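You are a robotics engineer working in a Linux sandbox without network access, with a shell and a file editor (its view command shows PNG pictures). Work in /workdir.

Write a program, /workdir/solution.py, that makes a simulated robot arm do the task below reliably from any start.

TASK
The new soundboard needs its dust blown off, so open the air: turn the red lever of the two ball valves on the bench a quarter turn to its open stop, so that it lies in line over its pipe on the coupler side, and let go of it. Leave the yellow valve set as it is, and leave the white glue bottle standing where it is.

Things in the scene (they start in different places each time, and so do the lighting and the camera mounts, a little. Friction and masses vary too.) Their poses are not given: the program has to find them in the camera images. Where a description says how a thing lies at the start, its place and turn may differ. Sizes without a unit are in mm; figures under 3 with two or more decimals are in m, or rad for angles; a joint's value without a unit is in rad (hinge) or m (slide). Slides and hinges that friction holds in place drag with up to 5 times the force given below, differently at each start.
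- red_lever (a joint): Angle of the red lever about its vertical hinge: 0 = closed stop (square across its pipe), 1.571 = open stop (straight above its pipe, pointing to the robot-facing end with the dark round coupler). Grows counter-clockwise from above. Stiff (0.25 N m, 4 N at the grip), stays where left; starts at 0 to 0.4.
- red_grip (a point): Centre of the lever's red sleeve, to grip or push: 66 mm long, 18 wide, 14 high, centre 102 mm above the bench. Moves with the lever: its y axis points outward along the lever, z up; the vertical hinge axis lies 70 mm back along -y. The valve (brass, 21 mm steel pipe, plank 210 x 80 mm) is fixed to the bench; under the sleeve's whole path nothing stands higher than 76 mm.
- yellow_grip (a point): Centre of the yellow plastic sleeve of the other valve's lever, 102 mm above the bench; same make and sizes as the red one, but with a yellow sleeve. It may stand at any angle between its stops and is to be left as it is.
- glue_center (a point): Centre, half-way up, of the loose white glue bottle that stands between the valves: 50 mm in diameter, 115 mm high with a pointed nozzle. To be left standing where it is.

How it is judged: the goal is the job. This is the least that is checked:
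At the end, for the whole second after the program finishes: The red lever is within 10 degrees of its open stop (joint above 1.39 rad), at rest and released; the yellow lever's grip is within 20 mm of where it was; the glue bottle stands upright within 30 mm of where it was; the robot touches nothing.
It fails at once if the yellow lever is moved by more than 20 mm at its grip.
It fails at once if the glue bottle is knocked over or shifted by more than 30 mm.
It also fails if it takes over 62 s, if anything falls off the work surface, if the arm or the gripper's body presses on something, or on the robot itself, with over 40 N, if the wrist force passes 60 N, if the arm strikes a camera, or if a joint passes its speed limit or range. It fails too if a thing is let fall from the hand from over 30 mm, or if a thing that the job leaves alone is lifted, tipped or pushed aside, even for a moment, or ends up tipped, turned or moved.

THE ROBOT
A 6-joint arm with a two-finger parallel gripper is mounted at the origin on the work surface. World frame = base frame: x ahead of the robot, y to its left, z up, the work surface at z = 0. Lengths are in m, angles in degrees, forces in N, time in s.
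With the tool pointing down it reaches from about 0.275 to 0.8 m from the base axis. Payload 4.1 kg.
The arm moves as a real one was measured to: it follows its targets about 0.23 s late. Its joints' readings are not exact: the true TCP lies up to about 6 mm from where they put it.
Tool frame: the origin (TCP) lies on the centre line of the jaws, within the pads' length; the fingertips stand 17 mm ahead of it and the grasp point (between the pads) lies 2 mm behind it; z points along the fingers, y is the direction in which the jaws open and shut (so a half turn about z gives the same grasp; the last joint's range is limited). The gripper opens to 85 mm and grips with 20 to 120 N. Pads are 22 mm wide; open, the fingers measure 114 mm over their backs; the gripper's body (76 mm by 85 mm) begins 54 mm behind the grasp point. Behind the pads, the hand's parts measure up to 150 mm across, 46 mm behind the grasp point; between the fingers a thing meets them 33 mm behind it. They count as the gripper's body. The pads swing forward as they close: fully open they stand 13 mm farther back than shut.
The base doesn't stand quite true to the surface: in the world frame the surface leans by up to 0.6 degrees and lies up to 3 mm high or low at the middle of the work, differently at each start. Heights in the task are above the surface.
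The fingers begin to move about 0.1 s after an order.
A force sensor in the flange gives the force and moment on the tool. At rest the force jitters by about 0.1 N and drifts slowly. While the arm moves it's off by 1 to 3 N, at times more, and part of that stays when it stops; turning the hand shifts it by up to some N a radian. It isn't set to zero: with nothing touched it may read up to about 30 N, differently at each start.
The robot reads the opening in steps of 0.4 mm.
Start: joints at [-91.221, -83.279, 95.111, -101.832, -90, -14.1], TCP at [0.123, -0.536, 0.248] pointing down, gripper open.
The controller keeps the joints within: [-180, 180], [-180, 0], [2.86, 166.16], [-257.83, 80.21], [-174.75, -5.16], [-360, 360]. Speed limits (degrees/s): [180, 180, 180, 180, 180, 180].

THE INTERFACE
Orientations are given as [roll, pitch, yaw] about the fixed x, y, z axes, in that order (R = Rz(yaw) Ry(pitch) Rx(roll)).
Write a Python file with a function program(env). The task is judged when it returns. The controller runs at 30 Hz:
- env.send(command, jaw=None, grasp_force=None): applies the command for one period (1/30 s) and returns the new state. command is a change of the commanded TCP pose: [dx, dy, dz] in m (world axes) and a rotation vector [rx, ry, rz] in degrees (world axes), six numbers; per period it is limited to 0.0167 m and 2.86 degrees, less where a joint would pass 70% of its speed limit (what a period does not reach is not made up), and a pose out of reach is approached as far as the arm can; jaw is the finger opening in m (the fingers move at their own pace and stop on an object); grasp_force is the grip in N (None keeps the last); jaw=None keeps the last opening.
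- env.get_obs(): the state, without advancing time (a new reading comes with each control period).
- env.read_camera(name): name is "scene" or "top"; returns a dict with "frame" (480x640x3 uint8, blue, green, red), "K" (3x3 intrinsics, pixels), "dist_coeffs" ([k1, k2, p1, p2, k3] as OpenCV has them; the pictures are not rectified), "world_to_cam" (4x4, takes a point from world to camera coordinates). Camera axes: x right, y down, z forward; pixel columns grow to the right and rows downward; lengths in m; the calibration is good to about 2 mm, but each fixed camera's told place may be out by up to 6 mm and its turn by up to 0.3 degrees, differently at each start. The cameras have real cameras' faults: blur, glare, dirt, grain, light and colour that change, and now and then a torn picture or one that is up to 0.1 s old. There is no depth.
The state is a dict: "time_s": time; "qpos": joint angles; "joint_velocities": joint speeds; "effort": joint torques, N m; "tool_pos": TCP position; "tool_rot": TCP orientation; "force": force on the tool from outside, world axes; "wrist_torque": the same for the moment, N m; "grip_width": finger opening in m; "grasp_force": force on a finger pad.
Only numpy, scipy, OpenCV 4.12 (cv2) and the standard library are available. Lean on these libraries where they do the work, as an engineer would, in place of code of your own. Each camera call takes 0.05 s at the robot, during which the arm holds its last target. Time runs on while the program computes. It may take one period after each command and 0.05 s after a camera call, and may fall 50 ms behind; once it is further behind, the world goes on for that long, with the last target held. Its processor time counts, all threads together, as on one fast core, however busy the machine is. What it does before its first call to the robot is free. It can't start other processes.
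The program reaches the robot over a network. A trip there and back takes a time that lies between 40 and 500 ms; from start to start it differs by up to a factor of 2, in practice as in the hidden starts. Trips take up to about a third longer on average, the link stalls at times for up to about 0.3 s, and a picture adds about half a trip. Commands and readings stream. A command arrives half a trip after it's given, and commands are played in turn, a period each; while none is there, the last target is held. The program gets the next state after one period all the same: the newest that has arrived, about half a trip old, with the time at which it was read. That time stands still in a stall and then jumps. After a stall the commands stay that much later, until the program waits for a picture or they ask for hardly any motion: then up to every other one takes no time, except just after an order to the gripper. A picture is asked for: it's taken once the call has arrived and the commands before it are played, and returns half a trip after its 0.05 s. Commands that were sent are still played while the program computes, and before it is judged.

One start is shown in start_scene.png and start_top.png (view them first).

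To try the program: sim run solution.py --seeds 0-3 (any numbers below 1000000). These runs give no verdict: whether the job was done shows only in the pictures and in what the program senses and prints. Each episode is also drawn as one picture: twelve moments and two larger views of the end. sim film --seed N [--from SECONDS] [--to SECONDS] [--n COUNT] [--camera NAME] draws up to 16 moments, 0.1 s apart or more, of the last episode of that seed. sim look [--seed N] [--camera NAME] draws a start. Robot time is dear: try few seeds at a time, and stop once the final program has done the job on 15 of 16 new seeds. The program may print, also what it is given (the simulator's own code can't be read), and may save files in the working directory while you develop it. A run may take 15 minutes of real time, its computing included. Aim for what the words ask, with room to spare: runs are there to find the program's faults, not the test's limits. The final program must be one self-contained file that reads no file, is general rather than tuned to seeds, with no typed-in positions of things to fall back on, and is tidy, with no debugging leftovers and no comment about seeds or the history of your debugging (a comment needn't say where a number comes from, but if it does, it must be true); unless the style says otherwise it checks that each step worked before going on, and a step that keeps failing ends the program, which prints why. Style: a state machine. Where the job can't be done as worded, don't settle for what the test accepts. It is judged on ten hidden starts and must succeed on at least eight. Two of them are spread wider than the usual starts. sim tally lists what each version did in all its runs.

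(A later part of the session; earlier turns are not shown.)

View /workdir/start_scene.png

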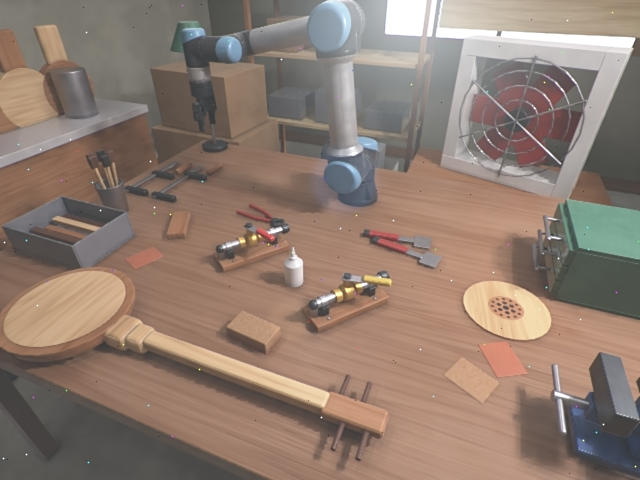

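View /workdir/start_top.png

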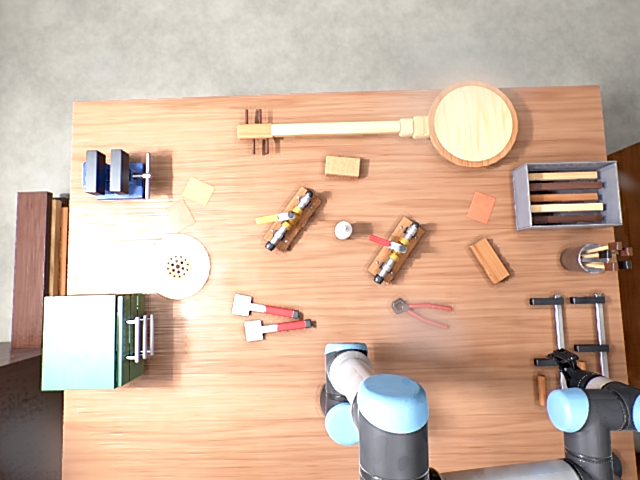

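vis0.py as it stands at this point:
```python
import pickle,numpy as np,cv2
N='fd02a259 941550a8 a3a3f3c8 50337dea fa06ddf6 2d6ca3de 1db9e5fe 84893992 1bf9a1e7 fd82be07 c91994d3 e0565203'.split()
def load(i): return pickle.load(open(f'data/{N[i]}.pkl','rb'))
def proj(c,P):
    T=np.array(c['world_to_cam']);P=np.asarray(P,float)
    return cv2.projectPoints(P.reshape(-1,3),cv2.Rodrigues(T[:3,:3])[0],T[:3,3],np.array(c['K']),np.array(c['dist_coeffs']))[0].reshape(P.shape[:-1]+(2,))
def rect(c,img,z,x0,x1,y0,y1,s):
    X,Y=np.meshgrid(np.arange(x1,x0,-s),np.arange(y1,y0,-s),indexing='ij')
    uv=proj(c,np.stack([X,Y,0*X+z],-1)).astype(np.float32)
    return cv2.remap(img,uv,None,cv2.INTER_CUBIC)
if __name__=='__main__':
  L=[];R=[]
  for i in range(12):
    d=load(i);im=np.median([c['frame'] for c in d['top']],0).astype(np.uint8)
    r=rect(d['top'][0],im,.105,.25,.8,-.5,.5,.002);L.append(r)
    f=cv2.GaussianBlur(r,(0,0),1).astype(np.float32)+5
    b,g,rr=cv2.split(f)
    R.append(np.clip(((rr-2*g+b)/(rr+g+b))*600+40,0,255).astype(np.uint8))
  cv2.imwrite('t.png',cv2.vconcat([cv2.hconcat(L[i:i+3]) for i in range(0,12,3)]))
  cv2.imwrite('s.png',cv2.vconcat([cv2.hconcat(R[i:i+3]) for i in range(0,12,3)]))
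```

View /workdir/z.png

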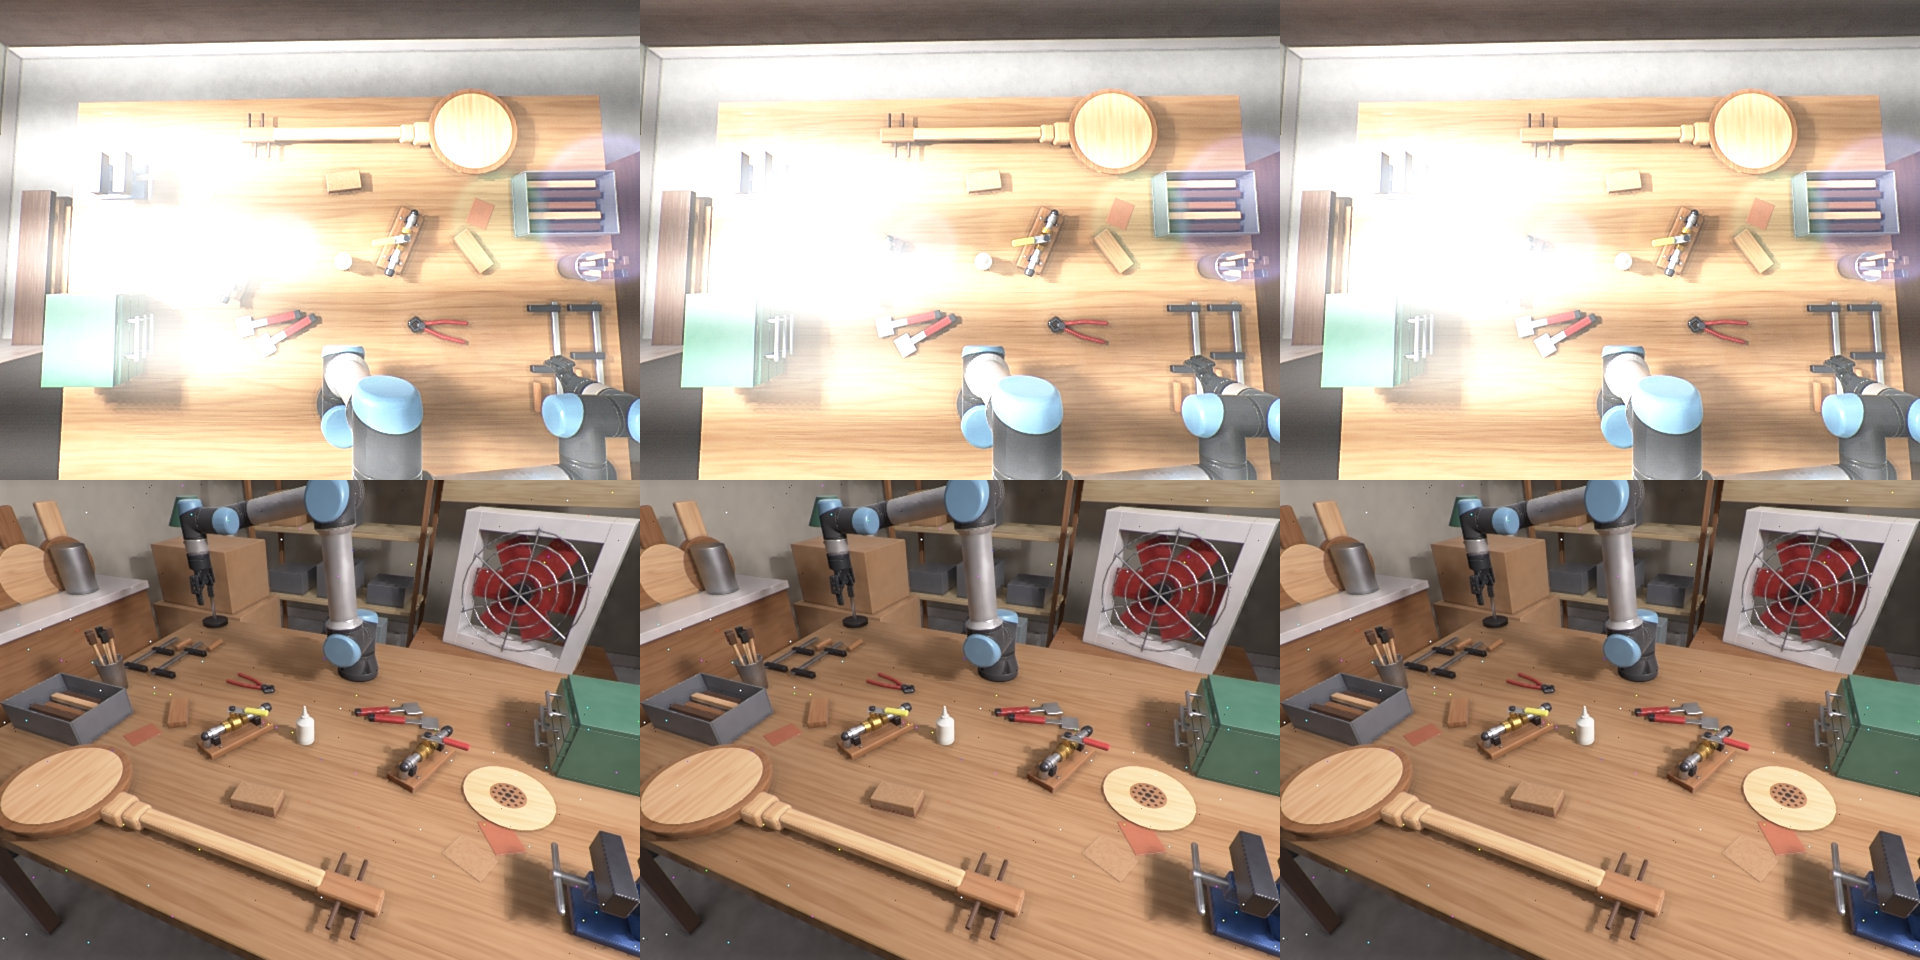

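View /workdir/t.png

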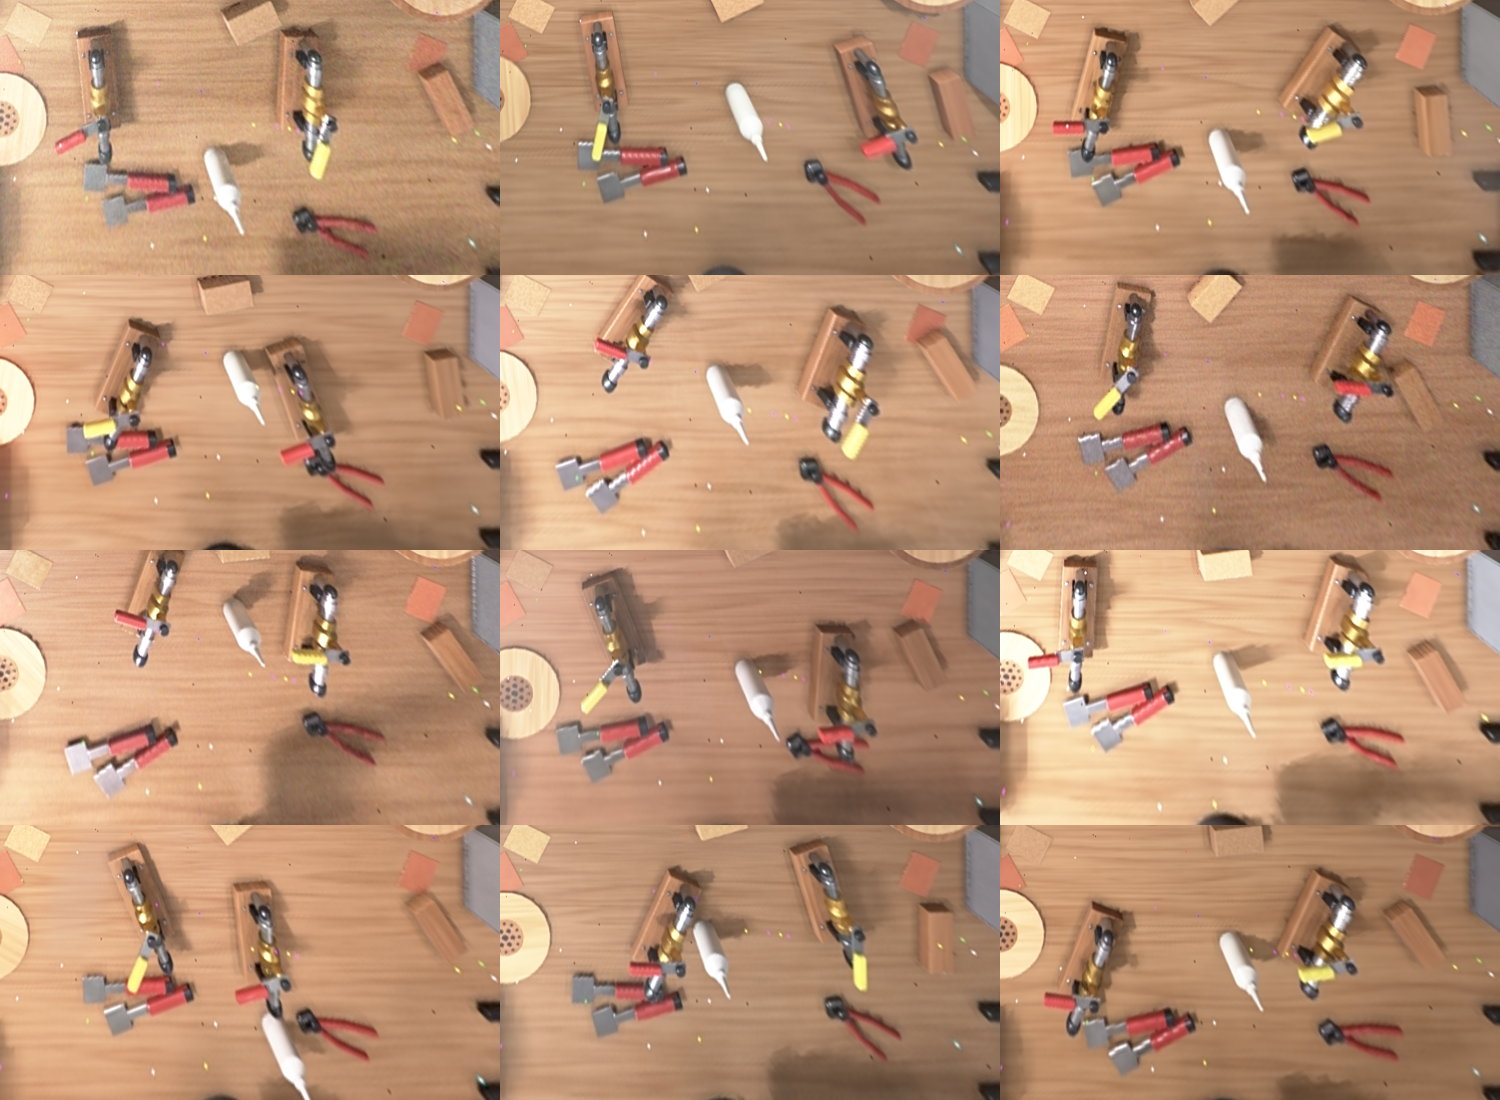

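```bash
cd /workdir; cat > vis2.py <<'E'
from vis0 import *
import time
S=.003
def feats(im):
    b,g,r=cv2.split(cv2.GaussianBlur(im.astype(np.float32),(0,0),.7)+15)
    s=b+g+r
    return cv2.merge([(r-2*g+b)/s,(b-r)/s,np.log(s)])
n=45
U,V=np.meshgrid(np.arange(-n,n+1)*S,np.arange(-n,n+1)*S,indexing='ij')
def bar(a,lo,hi,w):
    u=U*np.cos(a)+V*np.sin(a);v=np.abs(-U*np.sin(a)+V*np.cos(a))
    al=(u>lo)&(u<hi);i=al&(v<w);o=al&(v>w+.005)&(v<w+.02)
    return (i/i.sum()-o/o.sum()).astype(np.float32)
xs=np.arange(.2,.92,S);ys=np.arange(-.6,.6,S)
def plane(c,f,z):
    X,Y=np.meshgrid(xs,ys,indexing='ij')
    return cv2.remap(f,proj(c,np.stack([X,Y,0*X+z],-1)).astype(np.float32),None,cv2.INTER_LINEAR,borderMode=cv2.BORDER_REPLICATE)
def search(c,im):
    f=feats(im);lo=plane(c,f,.06);hi=plane(c,f,.102)
    F=lambda m,k:np.maximum(cv2.filter2D(m,-1,k),0)
    yaws=np.radians(np.arange(120,241,6));dirs=np.radians(np.arange(24,181,6))
    L=np.array([F(hi[...,0],bar(a,.037,.103,.009)) for a in dirs])
    best=(0,)
    for y in yaws:
        p=np.sqrt(F(lo[...,1],bar(y,.045,.11,.011))*F(lo[...,1],bar(y,-.105,-.045,.011)))
        ok=(dirs>y-np.pi/2-.15)&(dirs<y-np.pi/2+.55)
        s=np.sqrt(p*L[ok]);k,i,j=np.unravel_index(s.argmax(),s.shape)
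        if s.max()>best[0]:best=(s.max(),xs[i],ys[j],y,dirs[ok][k])
    return best
if __name__=='__main__':
  A=[]
  for i in range(12):
    d=load(i)
    for k in('top','scene'):
        im=np.median([c['frame'] for c in d[k]],0).astype(np.uint8);t=time.time()
        b=search(d[k][0],im);print(i,k,np.round(b[:3],3),np.degrees(b[3:]),round(time.time()-t,2))
        if k=='top' and i<8:
            u,v=np.meshgrid(np.arange(-.15,.15,.0005),np.arange(-.12,.06,.0005));y=b[3]
            P=np.stack([b[1]+u*np.cos(y)-v*np.sin(y),b[2]+u*np.sin(y)+v*np.cos(y),0*u+.06],-1)
            a=cv2.remap(im,proj(d[k][0],P).astype(np.float32),None,cv2.INTER_CUBIC)
            for x in range(0,600,20):cv2.line(a,(x,330 if x%100==0 else 345),(x,360),(255,0,0))
            A.append(a)
  cv2.imwrite('z.png',cv2.vconcat([cv2.hconcat(A[i:i+2]) for i in range(0,8,2)]))
E
python3 vis2.py
```

View /workdir/z.png

```text
0 top [0.154 0.566 0.3  ] [186. 114.] 1.97
0 scene [0.137 0.542 0.297] [186. 114.] 1.72
1 top [ 0.182  0.509 -0.318] [198. 108.] 1.75
1 scene [ 0.132  0.518 -0.324] [198. 102.] 1.63
2 top [0.198 0.548 0.291] [162.  90.] 1.68
2 scene [0.16  0.542 0.297] [168.  90.] 1.75
3 top [ 0.204  0.455 -0.168] [198. 108.] 2.3
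3 scene [ 0.14   0.461 -0.159] [198. 108.] 1.81
4 top [0.227 0.626 0.216] [144.  66.] 1.76
4 scene [0.142 0.617 0.222] [144.  60.] 1.74
5 top [ 0.149  0.557 -0.27 ] [150.  84.] 1.76
5 scene [ 0.155  0.551 -0.267] [156.  72.] 2.58
6 top [0.207 0.635 0.171] [162.  72.] 1.94
6 scene [0.149 0.632 0.177] [162.  66.] 1.77
7 top [ 0.208  0.44  -0.243] [174.  96.] 2.07
7 scene [ 0.101  0.422 -0.24 ] [174.  84.] 1.85
8 top [0.212 0.572 0.345] [180.  96.] 1.98
8 scene [0.152 0.584 0.345] [180.  96.] 2.69
9 top [ 0.164  0.479 -0.072] [186. 102.] 2.12
9 scene [ 0.15   0.473 -0.069] [186. 102.] 2.07
10 top [0.197 0.503 0.135] [156.  84.] 1.84
10 scene [0.129 0.5   0.141] [162.  84.] 1.84
11 top [ 0.066  0.518 -0.204] [156.  90.] 1.75
11 scene [0.156 0.422 0.318] [156.  72.] 1.73
```

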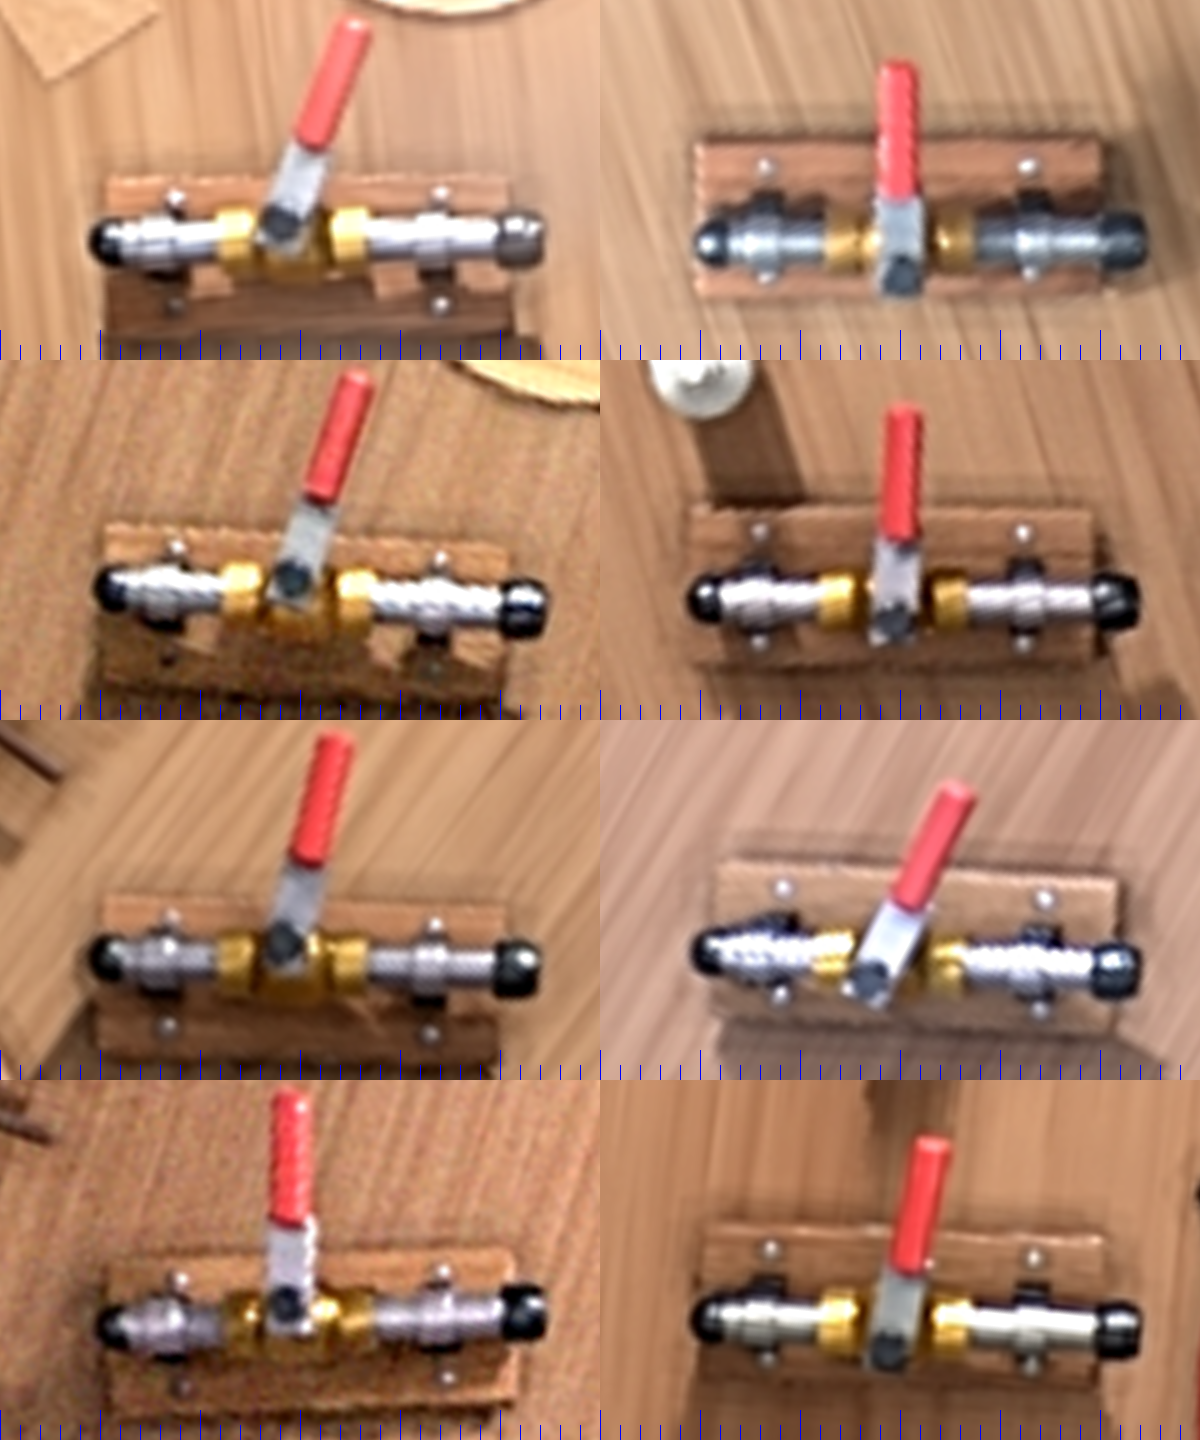

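```bash
cd /workdir; cat > per.py <<'E'
import itertools
from dataclasses import dataclass

import cv2
import numpy as np
from scipy.optimize import least_squares

cv2.setNumThreads(1)

QUARTER = np.pi / 2
SLEEVE_Z = 0.102
SLEEVE_SPAN = (0.037, 0.103)
SLEEVE_HALF_WIDTH = 0.009
PIPE_Z = 0.060
RED, STEEL, BRASS, DARK = range(4)


def unit(angle):
    return np.array([np.cos(angle), np.sin(angle)])


def rod(x0, x1, radius):
    """Hull points of a cylinder along the pipe."""
    ring = radius * unit(np.arange(12) * np.pi / 6).T
    return np.array([[x, y, PIPE_Z + z] for x in (x0, x1) for y, z in ring])


def post(x, z0, z1, radius):
    """Hull points of an upright cylinder."""
    ring = radius * unit(np.arange(12) * np.pi / 6).T
    return np.array([[x + dx, y, z] for z in (z0, z1) for dx, y in ring])


def box(xs, half_width, zs):
    return np.array(list(itertools.product(xs, (-half_width, half_width), zs)))

def parts():
  return [
    (DARK, False, box((0.058, 0.074), 0.016, (0.018, PIPE_Z - 0.005))),
    (DARK, False, box((-0.074, -0.058), 0.016, (0.018, PIPE_Z - 0.005))),
    (DARK, False, rod(0.100, 0.122, 0.015)),
    (STEEL, False, rod(0.037, 0.100, 0.0115)),
    (BRASS, False, rod(-0.037, 0.037, 0.016)),
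    (BRASS, False, post(0.0, PIPE_Z, 0.095, 0.011)),
    (STEEL, False, rod(-0.088, -0.037, 0.0115)),
    (DARK, False, post(-0.092, PIPE_Z - 0.02, PIPE_Z + 0.009, 0.012)),
    (STEEL, True, box((-0.012, 0.037), 0.011, (0.099, 0.103))),
    (RED, True, box(SLEEVE_SPAN, SLEEVE_HALF_WIDTH - 0.001, (0.096, 0.108))),
    (DARK, True, post(0.0, 0.103, 0.111, 0.009)),
  ]
VALVE_PARTS=parts()


@dataclass
class Valve:
    hinge: np.ndarray
    pipe: float
    lever: float
    quality: float = 0.0

    @property
    def joint(self):
        return self.lever - self.pipe + QUARTER


class View:
    def __init__(self, shots):
        self.K = np.asarray(shots[0]["K"], float)
        self.P = self.K @ np.asarray(shots[0]["world_to_cam"], float)[:3]
        frame = np.median([s["frame"] for s in shots], axis=0).astype(np.float32)
        self.frame = cv2.undistort(frame, self.K, np.asarray(shots[0]["dist_coeffs"], float))
        b, g, r = cv2.split(cv2.GaussianBlur(self.frame, (0, 0), 0.7) + 15)
        total = b + g + r
        self.features = cv2.merge([(r - 2 * g + b) / total, (b - r) / total, 0.12 * np.log(total)])

    def project(self, points):
        uvw = points @ self.P[:, :3].T + self.P[:, 3]
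        return uvw[..., :2] / uvw[..., 2:]

    def plane(self, channel, z):
        uv = self.project(np.dstack([GRID, np.full(GRID.shape[:2], z)])).astype(np.float32)
        return cv2.remap(self.features[..., channel], uv, None, cv2.INTER_LINEAR, borderMode=cv2.BORDER_REPLICATE)


CELL = 0.004
GRID = np.dstack(np.meshgrid(np.arange(0.2, 0.9, CELL), np.arange(-0.6, 0.6, CELL), indexing="ij"))


def bar_contrast(image, heading, span, half_width):
    ticks = np.arange(-29, 30) * CELL
    offsets = np.dstack(np.meshgrid(ticks, ticks, indexing="ij"))
    along, across = offsets @ unit(heading), np.abs(offsets @ unit(heading + QUARTER))
    strip = (along > span[0]) & (along < span[1])
    bar = strip & (across < half_width)
    flanks = strip & (across > half_width + 0.005) & (across < half_width + 0.02)
    kernel = (bar / bar.sum() - flanks / flanks.sum()).astype(np.float32)
    return np.maximum(cv2.filter2D(image, -1, kernel), 0)


def search_valve(view, count=3):
    red, grey = view.plane(0, SLEEVE_Z), view.plane(1, PIPE_Z)
    levers = np.radians(np.arange(10, 191, 8))
    pipes = np.radians(np.arange(108, 253, 8))
    sleeve = np.array([bar_contrast(red, a, SLEEVE_SPAN, SLEEVE_HALF_WIDTH) for a in levers])
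    scores, choices = [], []
    for pipe in pipes:
        steel = np.sqrt(bar_contrast(grey, pipe, (0.045, 0.11), 0.011) * bar_contrast(grey, pipe, (-0.105, -0.045), 0.011))
        allowed = np.flatnonzero(np.abs(levers - pipe + QUARTER - 0.25) < 0.45)
        scores.append(steel * sleeve[allowed].max(0))
        choices.append(allowed)
    scores = np.array(scores)
    out=[]
    for _ in range(count):
        k, i, j = np.unravel_index(scores.argmax(), scores.shape)
        lever = levers[choices[k][sleeve[choices[k], i, j].argmax()]]
        out.append(Valve(GRID[i, j], pipes[k], lever, np.sqrt(scores[k,i,j])))
        scores[:, np.linalg.norm(GRID - GRID[i, j], axis=2) < 0.04] = 0
    return out


def outlines(view, valve):
    for colour, on_lever, points in VALVE_PARTS:
        heading = valve.lever if on_lever else valve.pipe
        xy = valve.hinge + points[:, :2] @ np.array([unit(heading), unit(heading + QUARTER)])
        yield colour, view.project(np.column_stack([xy, points[:, 2]]))


def render(view, valve, corner, size):
    fine = np.zeros((size[1] * 3, size[0] * 3, 4), np.uint8)
    for colour, uv in outlines(view, valve):
        hull = cv2.convexHull(np.rint(((uv - corner) * 3 + 1) * 16).astype(np.int32))
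        cv2.fillConvexPoly(fine, hull, (255 * np.eye(4)[colour]).tolist(), cv2.LINE_8, 4)
    shares = cv2.resize(fine, tuple(size), interpolation=cv2.INTER_AREA).astype(np.float32) / 255
    return cv2.GaussianBlur(shares, (0, 0), 0.9)


def fit_valve(view, guess):
    uv = np.vstack([uv for _, uv in outlines(view, guess)])
    corner = np.clip(uv.min(0).astype(int) - 8, 0, (620, 460))
    size = np.clip(uv.max(0).astype(int) + 9, corner + 20, (640, 480)) - corner
    near = cv2.dilate((render(view, guess, corner, size).sum(2) > 0.3).astype(np.uint8), np.ones((11, 11))) > 0
    seen = view.features[corner[1]:corner[1] + size[1], corner[0]:corner[0] + size[0]][near]
    steps = np.array([0.001, 0.001, 0.015, 0.015])

    def moved(p):
        d = p * steps
        return Valve(guess.hinge + d[:2], guess.pipe + d[2], guess.lever + d[3])

    def explain(p):
        shares = np.column_stack([render(view, moved(p), corner, size)[near], np.ones(len(seen))])
        colours = np.linalg.lstsq(shares, seen, rcond=None)[0]
        return colours, (shares @ colours - seen).ravel()

    def jacobian(p):
        return np.column_stack([(explain(p + e)[1] - explain(p - e)[1]) / 2 for e in np.eye(4)])

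    fit = least_squares(lambda p: explain(p)[1], np.zeros(4), jacobian, loss="soft_l1", f_scale=0.05, x_scale=5.0, ftol=1e-4, max_nfev=12)
    valve = moved(fit.x)
    colours, residual = explain(fit.x)
    valve.quality = 1 - (residual ** 2).sum() / (((seen - seen.mean(0)) ** 2).sum() + 1e-9)
    valve.colours = colours
    return valve
E
cat > vis3.py <<'E'
from vis0 import load
import per,time,sys
from per import *
np.set_printoptions(precision=2,suppress=True,linewidth=200)
def draw(v,val,sc=4):
    c=v.project(np.array([*val.hinge,.08])).astype(int)-[55,45]
    im=cv2.resize(np.clip(v.frame,0,255).astype(np.uint8)[max(c[1],0):c[1]+90,max(c[0],0):c[0]+110],(110*sc,90*sc),interpolation=cv2.INTER_CUBIC)
    for col,uv in outlines(v,val):
        cv2.polylines(im,[cv2.convexHull(((uv-c+.5)*sc).astype(np.int32))],True,(0,255,0),1)
    return im
if __name__=='__main__':
  A=[];G=[]
  for i in range(12):
    d=load(i)
    for k in('top','scene'):
        t=time.process_time();v=View(d[k]);c=search_valve(v);t1=time.process_time()
        f=[fit_valve(v,g) for g in c];t2=time.process_time()
        for g,x in zip(c,f):print(i,k,'%.3f q%.2f'%(g.quality,x.quality),x.hinge*1000,np.degrees([x.pipe,x.lever,x.joint]),'red %.2f steel %.2f brass %.2f dark'%(x.colours[0,0],x.colours[1,1],x.colours[2,0]),x.colours[3,1:],'%.2f %.2f'%(t1-t,t2-t1))
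        A.append(draw(v,f[0]));G.append((k,v,f[0]))
  cv2.imwrite('z.png',cv2.vconcat([cv2.hconcat(A[i:i+4]) for i in range(0,24,4)]))
  for z in (.052,.056,.058,.06,.062,.064,.068):
    per.PIPE_Z=z;per.VALVE_PARTS=parts()
    F=[fit_valve(v,g) for k,v,g in G[:22]]
    D=np.array([[*(b.hinge-a.hinge)*1000,np.degrees(b.pipe-a.pipe),np.degrees(b.lever-a.lever)] for a,b in zip(F[::2],F[1::2])])
    print(z,np.mean([f.quality for f in F[::2]]),np.mean([f.quality for f in F[1::2]]),D.mean(0),D.std(0))
E
python3 vis3.py
```

View /workdir/z.png

```text
0 top 0.144 q0.64 [568.49 300.92] [185.   116.78  21.78] red 0.17 steel 0.17 brass -0.07 dark [ 0.1  -0.06] 1.86 0.51
0 top 0.090 q0.25 [ 229.65 -227.31] [269.58 152.97 -26.61] red -0.03 steel 0.01 brass 0.17 dark [0.06 0.01] 1.86 0.51
0 top 0.088 q0.30 [317.06 115.54] [118.49  73.43  44.94] red 0.29 steel -0.05 brass 0.10 dark [ 0.03 -0.  ] 1.86 0.51
0 scene 0.129 q0.72 [549.28 298.02] [184.71 119.9   25.18] red 0.15 steel 0.11 brass -0.05 dark [ 0.1  -0.05] 1.56 0.56
0 scene 0.070 q0.76 [549.68 298.19] [184.84 119.98  25.13] red 0.14 steel 0.12 brass -0.06 dark [ 0.11 -0.03] 1.56 0.56
0 scene 0.053 q0.40 [531.68 287.34] [175.56 104.69  19.13] red 0.15 steel 0.04 brass -0.01 dark [ 0.04 -0.02] 1.56 0.56
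1 top 0.174 q0.81 [ 509.6  -319.06] [197.41 108.72   1.31] red 0.24 steel 0.19 brass -0.04 dark [ 0.16 -0.06] 1.61 0.36
1 top 0.082 q0.81 [ 509.92 -318.83] [197.45 109.08   1.62] red 0.24 steel 0.18 brass -0.04 dark [ 0.14 -0.06] 1.61 0.36
1 top 0.082 q0.29 [309.22 163.89] [107.03  57.94  40.91] red 0.13 steel 0.05 brass 0.21 dark [0.05 0.04] 1.61 0.36
1 scene 0.127 q0.84 [ 528.05 -321.51] [198.08 110.35   2.27] red 0.23 steel 0.13 brass -0.03 dark [ 0.1  -0.05] 1.62 0.46
1 scene 0.086 q0.83 [ 530.75 -320.02] [198.41 113.09   4.68] red 0.21 steel 0.14 brass -0.04 dark [ 0.1  -0.05] 1.62 0.46
1 scene 0.071 q0.59 [587.07 287.56] [189.79 167.4   67.61] red -0.17 steel 0.13 brass -0.04 dark [ 0.1  -0.05] 1.62 0.46
2 top 0.200 q0.68 [549.12 292.58] [164.78  89.9   15.12] red 0.26 steel 0.21 brass -0.06 dark [ 0.16 -0.08] 1.67 0.43
2 top 0.116 q0.69 [ 552.25 -225.97] [146.12 105.94  49.82] red -0.21 steel 0.21 brass -0.06 dark [ 0.19 -0.07] 1.67 0.43
2 top 0.099 q0.38 [340.91 157.82] [114.28  67.89  43.61] red 0.24 steel 0.02 brass 0.33 dark [0.05 0.03] 1.67 0.43
2 scene 0.164 q0.70 [544.71 294.96] [164.53  92.78  18.25] red 0.20 steel 0.13 brass -0.06 dark [ 0.09 -0.06] 1.68 0.49
2 scene 0.070 q0.72 [545.84 294.9 ] [164.57  93.6   19.02] red 0.20 steel 0.16 brass -0.07 dark [ 0.12 -0.05] 1.68 0.49
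2 scene 0.064 q0.69 [ 556.96 -213.49] [146.64 110.36  53.72] red -0.14 steel 0.16 brass -0.07 dark [ 0.08 -0.06] 1.68 0.49
3 top 0.194 q0.78 [ 458.46 -167.02] [198.19 111.05   2.86] red 0.30 steel 0.18 brass -0.07 dark [ 0.15 -0.07] 1.80 0.44
3 top 0.100 q0.60 [502.16 227.75] [156.57 100.97  34.39] red -0.19 steel 0.18 brass -0.07 dark [ 0.13 -0.08] 1.80 0.44
3 top 0.095 q0.78 [ 458.31 -167.06] [198.16 110.94   2.78] red 0.31 steel 0.19 brass -0.07 dark [ 0.15 -0.07] 1.80 0.44
3 scene 0.135 q0.66 [ 468.41 -157.96] [196.26 114.07   7.81] red 0.21 steel 0.14 brass -0.07 dark [ 0.08 -0.06] 1.60 0.48
3 scene 0.092 q0.36 [487.21 167.  ] [208.47 107.02 -11.45] red 0.20 steel -0.01 brass -0.04 dark [0.11 0.  ] 1.60 0.48
3 scene 0.079 q0.72 [ 469.82 -157.34] [196.62 115.41   8.79] red 0.21 steel 0.14 brass -0.06 dark [ 0.08 -0.06] 1.60 0.48
4 top 0.213 q0.70 [627.97 212.39] [145.16  67.81  12.65] red 0.31 steel 0.20 brass -0.07 dark [ 0.12 -0.11] 1.66 0.39
4 top 0.104 q0.32 [ 245.52 -231.97] [244.98 174.56  19.58] red 0.06 steel -0.04 brass 0.23 dark [ 0.01 -0.  ] 1.66 0.39
4 top 0.089 q0.38 [299.21 186.06] [129.63  78.9   39.27] red 0.22 steel 0.03 brass 0.32 dark [0.05 0.04] 1.66 0.39
4 scene 0.140 q0.77 [626.12 214.41] [145.89  69.48  13.59] red 0.20 steel 0.14 brass -0.06 dark [ 0.1  -0.06] 1.59 1.09
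4 scene 0.076 q0.41 [465.   208.75] [219.85 119.48 -10.37] red 0.20 steel -0.02 brass -0.04 dark [ 0.09 -0.01] 1.59 1.09
4 scene 0.075 q0.46 [456.95 195.92] [179.88 109.67  19.79] red 0.24 steel -0.00 brass -0.03 dark [-0. -0.] 1.59 1.09
5 top 0.147 q0.79 [ 559.79 -272.51] [152.5   85.87  23.36] red 0.25 steel 0.14 brass -0.07 dark [ 0.14 -0.05] 1.60 0.41
5 top 0.069 q0.31 [330.34 144.39] [120.92  74.22  43.3 ] red 0.15 steel 0.04 brass 0.19 dark [0.05 0.03] 1.60 0.41
5 top 0.064 q0.79 [ 559.72 -272.74] [152.34  85.86  23.52] red 0.25 steel 0.14 brass -0.07 dark [ 0.16 -0.07] 1.60 0.41
5 scene 0.152 q0.79 [ 567.75 -273.51] [153.43  85.33  21.9 ] red 0.24 steel 0.15 brass -0.08 dark [ 0.09 -0.07] 1.54 0.59
5 scene 0.087 q0.81 [ 569.24 -273.05] [153.94  86.95  23.02] red 0.25 steel 0.15 brass -0.08 dark [ 0.09 -0.07] 1.54 0.59
5 scene 0.073 q0.71 [596.53 238.67] [167.76 139.22  61.45] red -0.16 steel 0.15 brass -0.08 dark [ 0.1  -0.06] 1.54 0.59
6 top 0.189 q0.69 [635.17 171.09] [159.62  71.67   2.05] red 0.26 steel 0.22 brass -0.07 dark [ 0.17 -0.09] 1.58 0.44
6 top 0.123 q0.74 [ 578.05 -189.73] [171.58  88.17   6.59] red -0.22 steel 0.20 brass -0.09 dark [ 0.15 -0.09] 1.58 0.44
6 top 0.103 q0.71 [635.96 170.79] [159.67  72.53   2.86] red 0.26 steel 0.23 brass -0.07 dark [ 0.16 -0.1 ] 1.58 0.44
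6 scene 0.139 q0.75 [642.18 173.22] [159.89  75.01   5.12] red 0.17 steel 0.14 brass -0.05 dark [ 0.09 -0.07] 1.57 2.05
6 scene 0.089 q0.72 [641.35 173.39] [159.81  74.42   4.61] red 0.16 steel 0.15 brass -0.06 dark [ 0.11 -0.05] 1.57 2.05
6 scene 0.081 q0.34 [441.15 182.31] [198.12 114.07   5.94] red 0.16 steel -0.02 brass -0.04 dark [ 0.06 -0.01] 1.57 2.05
7 top 0.194 q0.79 [ 442.11 -245.35] [175.49  96.4   10.91] red 0.33 steel 0.20 brass -0.10 dark [ 0.16 -0.06] 1.64 0.48
7 top 0.109 q0.61 [566.62 262.12] [201.62 139.16  27.53] red -0.20 steel 0.20 brass -0.08 dark [ 0.14 -0.08] 1.64 0.48
7 top 0.090 q0.29 [ 219.94 -275.51] [116.64  62.97  36.34] red 0.26 steel -0.01 brass 0.02 dark [-0.    0.01] 1.64 0.48
7 scene 0.096 q0.73 [ 442.95 -239.26] [174.87 104.21  19.34] red 0.19 steel 0.14 brass -0.08 dark [ 0.1  -0.05] 1.58 0.54
7 scene 0.071 q0.83 [ 442.47 -239.18] [174.91 103.21  18.3 ] red 0.20 steel 0.13 brass -0.07 dark [ 0.1  -0.06] 1.58 0.54
7 scene 0.070 q0.65 [563.76 265.62] [201.04 142.03  30.99] red -0.12 steel 0.10 brass -0.05 dark [ 0.09 -0.05] 1.58 0.54
8 top 0.211 q0.70 [575.39 343.52] [176.7   97.77  11.07] red 0.29 steel 0.23 brass -0.09 dark [ 0.13 -0.08] 1.56 0.48
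8 top 0.119 q0.75 [ 578.31 -261.32] [162.9   96.45  23.55] red -0.21 steel 0.23 brass -0.08 dark [ 0.16 -0.07] 1.56 0.48
8 top 0.110 q0.45 [ 223.03 -354.63] [147.81  61.13   3.32] red 0.31 steel -0.08 brass -0.02 dark [-0.09 -0.03] 1.56 0.48
8 scene 0.152 q0.54 [586.88 344.92] [176.97  99.42  12.45] red 0.16 steel 0.10 brass -0.04 dark [ 0.05 -0.07] 1.58 1.40
8 scene 0.074 q0.13 [579.51 376.09] [157.43  91.99  24.56] red 0.08 steel -0.03 brass 0.00 dark [ 0.04 -0.02] 1.58 1.40
8 scene 0.063 q0.66 [ 587.32 -253.63] [163.37  97.11  23.74] red -0.12 steel 0.15 brass -0.06 dark [ 0.08 -0.07] 1.58 1.40
9 top 0.155 q0.65 [483.94 -72.91] [185.32 105.82  10.5 ] red 0.22 steel 0.15 brass -0.05 dark [ 0.12 -0.07] 1.56 0.37
9 top 0.074 q0.28 [372.73 107.73] [203.56 103.63  -9.93] red 0.25 steel 0.00 brass 0.01 dark [0.02 0.01] 1.56 0.37
9 top 0.069 q0.36 [325.1  129.96] [113.46  64.57  41.11] red 0.18 steel 0.01 brass 0.24 dark [0.03 0.02] 1.56 0.37
9 scene 0.149 q0.67 [481.68 -69.33] [185.22 108.74  13.52] red 0.20 steel 0.13 brass -0.05 dark [ 0.06 -0.08] 1.57 0.37
9 scene 0.096 q0.72 [483.39 -69.07] [185.3  110.79  15.5 ] red 0.20 steel 0.16 brass -0.06 dark [ 0.09 -0.07] 1.57 0.37
9 scene 0.087 q0.20 [499.85 155.11] [189.45 122.59  23.13] red 0.14 steel -0.03 brass -0.02 dark [-0.02 -0.02] 1.57 0.37
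10 top 0.197 q0.75 [506.16 135.31] [155.01  86.96  21.94] red 0.25 steel 0.20 brass -0.12 dark [ 0.16 -0.07] 1.55 0.42
10 top 0.090 q0.37 [356.69 124.97] [206.07  98.   -18.07] red 0.27 steel 0.02 brass -0.00 dark [0.07 0.02] 1.55 0.42
10 top 0.081 q0.77 [506.23 135.56] [155.06  86.99  21.93] red 0.26 steel 0.20 brass -0.12 dark [ 0.16 -0.08] 1.55 0.42
10 scene 0.131 q0.56 [508.81 140.11] [155.9   90.27  24.37] red 0.15 steel 0.17 brass -0.10 dark [ 0.1  -0.05] 1.54 0.45
10 scene 0.092 q0.40 [455.07 123.82] [165.07 109.75  34.68] red 0.21 steel -0.00 brass -0.01 dark [0.07 0.01] 1.54 0.45
10 scene 0.084 q0.27 [411.15 178.72] [129.5   52.74  13.25] red 0.17 steel 0.06 brass 0.02 dark [ 0.01 -0.  ] 1.54 0.45
11 top 0.065 q0.71 [ 503.93 -200.89] [155.09  96.74  31.65] red -0.11 steel 0.13 brass -0.03 dark [ 0.13 -0.03] 1.56 0.49
11 top 0.041 q0.16 [ 479.29 -187.86] [155.2   84.71  19.51] red -0.05 steel 0.04 brass 0.02 dark [0.04 0.01] 1.56 0.49
11 top 0.040 q0.24 [ 191.75 -346.93] [117.33  66.41  39.08] red 0.15 steel -0.02 brass -0.00 dark [-0.02  0.01] 1.56 0.49
11 scene 0.154 q0.77 [437.58 312.69] [157.89  85.45  17.56] red 0.21 steel 0.16 brass -0.05 dark [ 0.09 -0.06] 1.61 0.50
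11 scene 0.074 q0.76 [438.01 312.49] [157.99  85.77  17.78] red 0.20 steel 0.17 brass -0.05 dark [ 0.1  -0.05] 1.61 0.50
11 scene 0.067 q0.74 [ 514.25 -201.1 ] [155.62 101.66  36.04] red -0.16 steel 0.17 brass -0.07 dark [ 0.11 -0.06] 1.61 0.50
0.052 0.726630040527994 0.7105469819909618 [-0.85  0.31  0.08 -0.  ] [9.38 3.55 0.75 1.71]
0.056 0.7266302918735986 0.7124848031164034 [1.43 1.49 0.15 1.76] [9.73 3.32 0.8  1.68]
0.058 0.7260301866378881 0.7089193122885968 [2.46 1.97 0.09 2.55] [9.62 3.36 0.76 1.76]
0.06 0.7256162541729341 0.7022323068895471 [2.78 2.28 0.05 2.8 ] [9.56 3.43 0.8  1.93]
0.062 0.7241141677105213 0.6935127920762084 [3.6  2.72 0.04 3.41] [9.78 3.5  0.81 1.84]
0.064 0.7227316081929497 0.6814264349396946 [ 4.31  3.11 -0.08  3.97] [9.87 3.46 0.83 1.99]
0.068 0.7186725994472134 0.6523610801692096 [ 5.61  4.11 -0.22  5.07] [10.13  3.64  1.    2.63]
```

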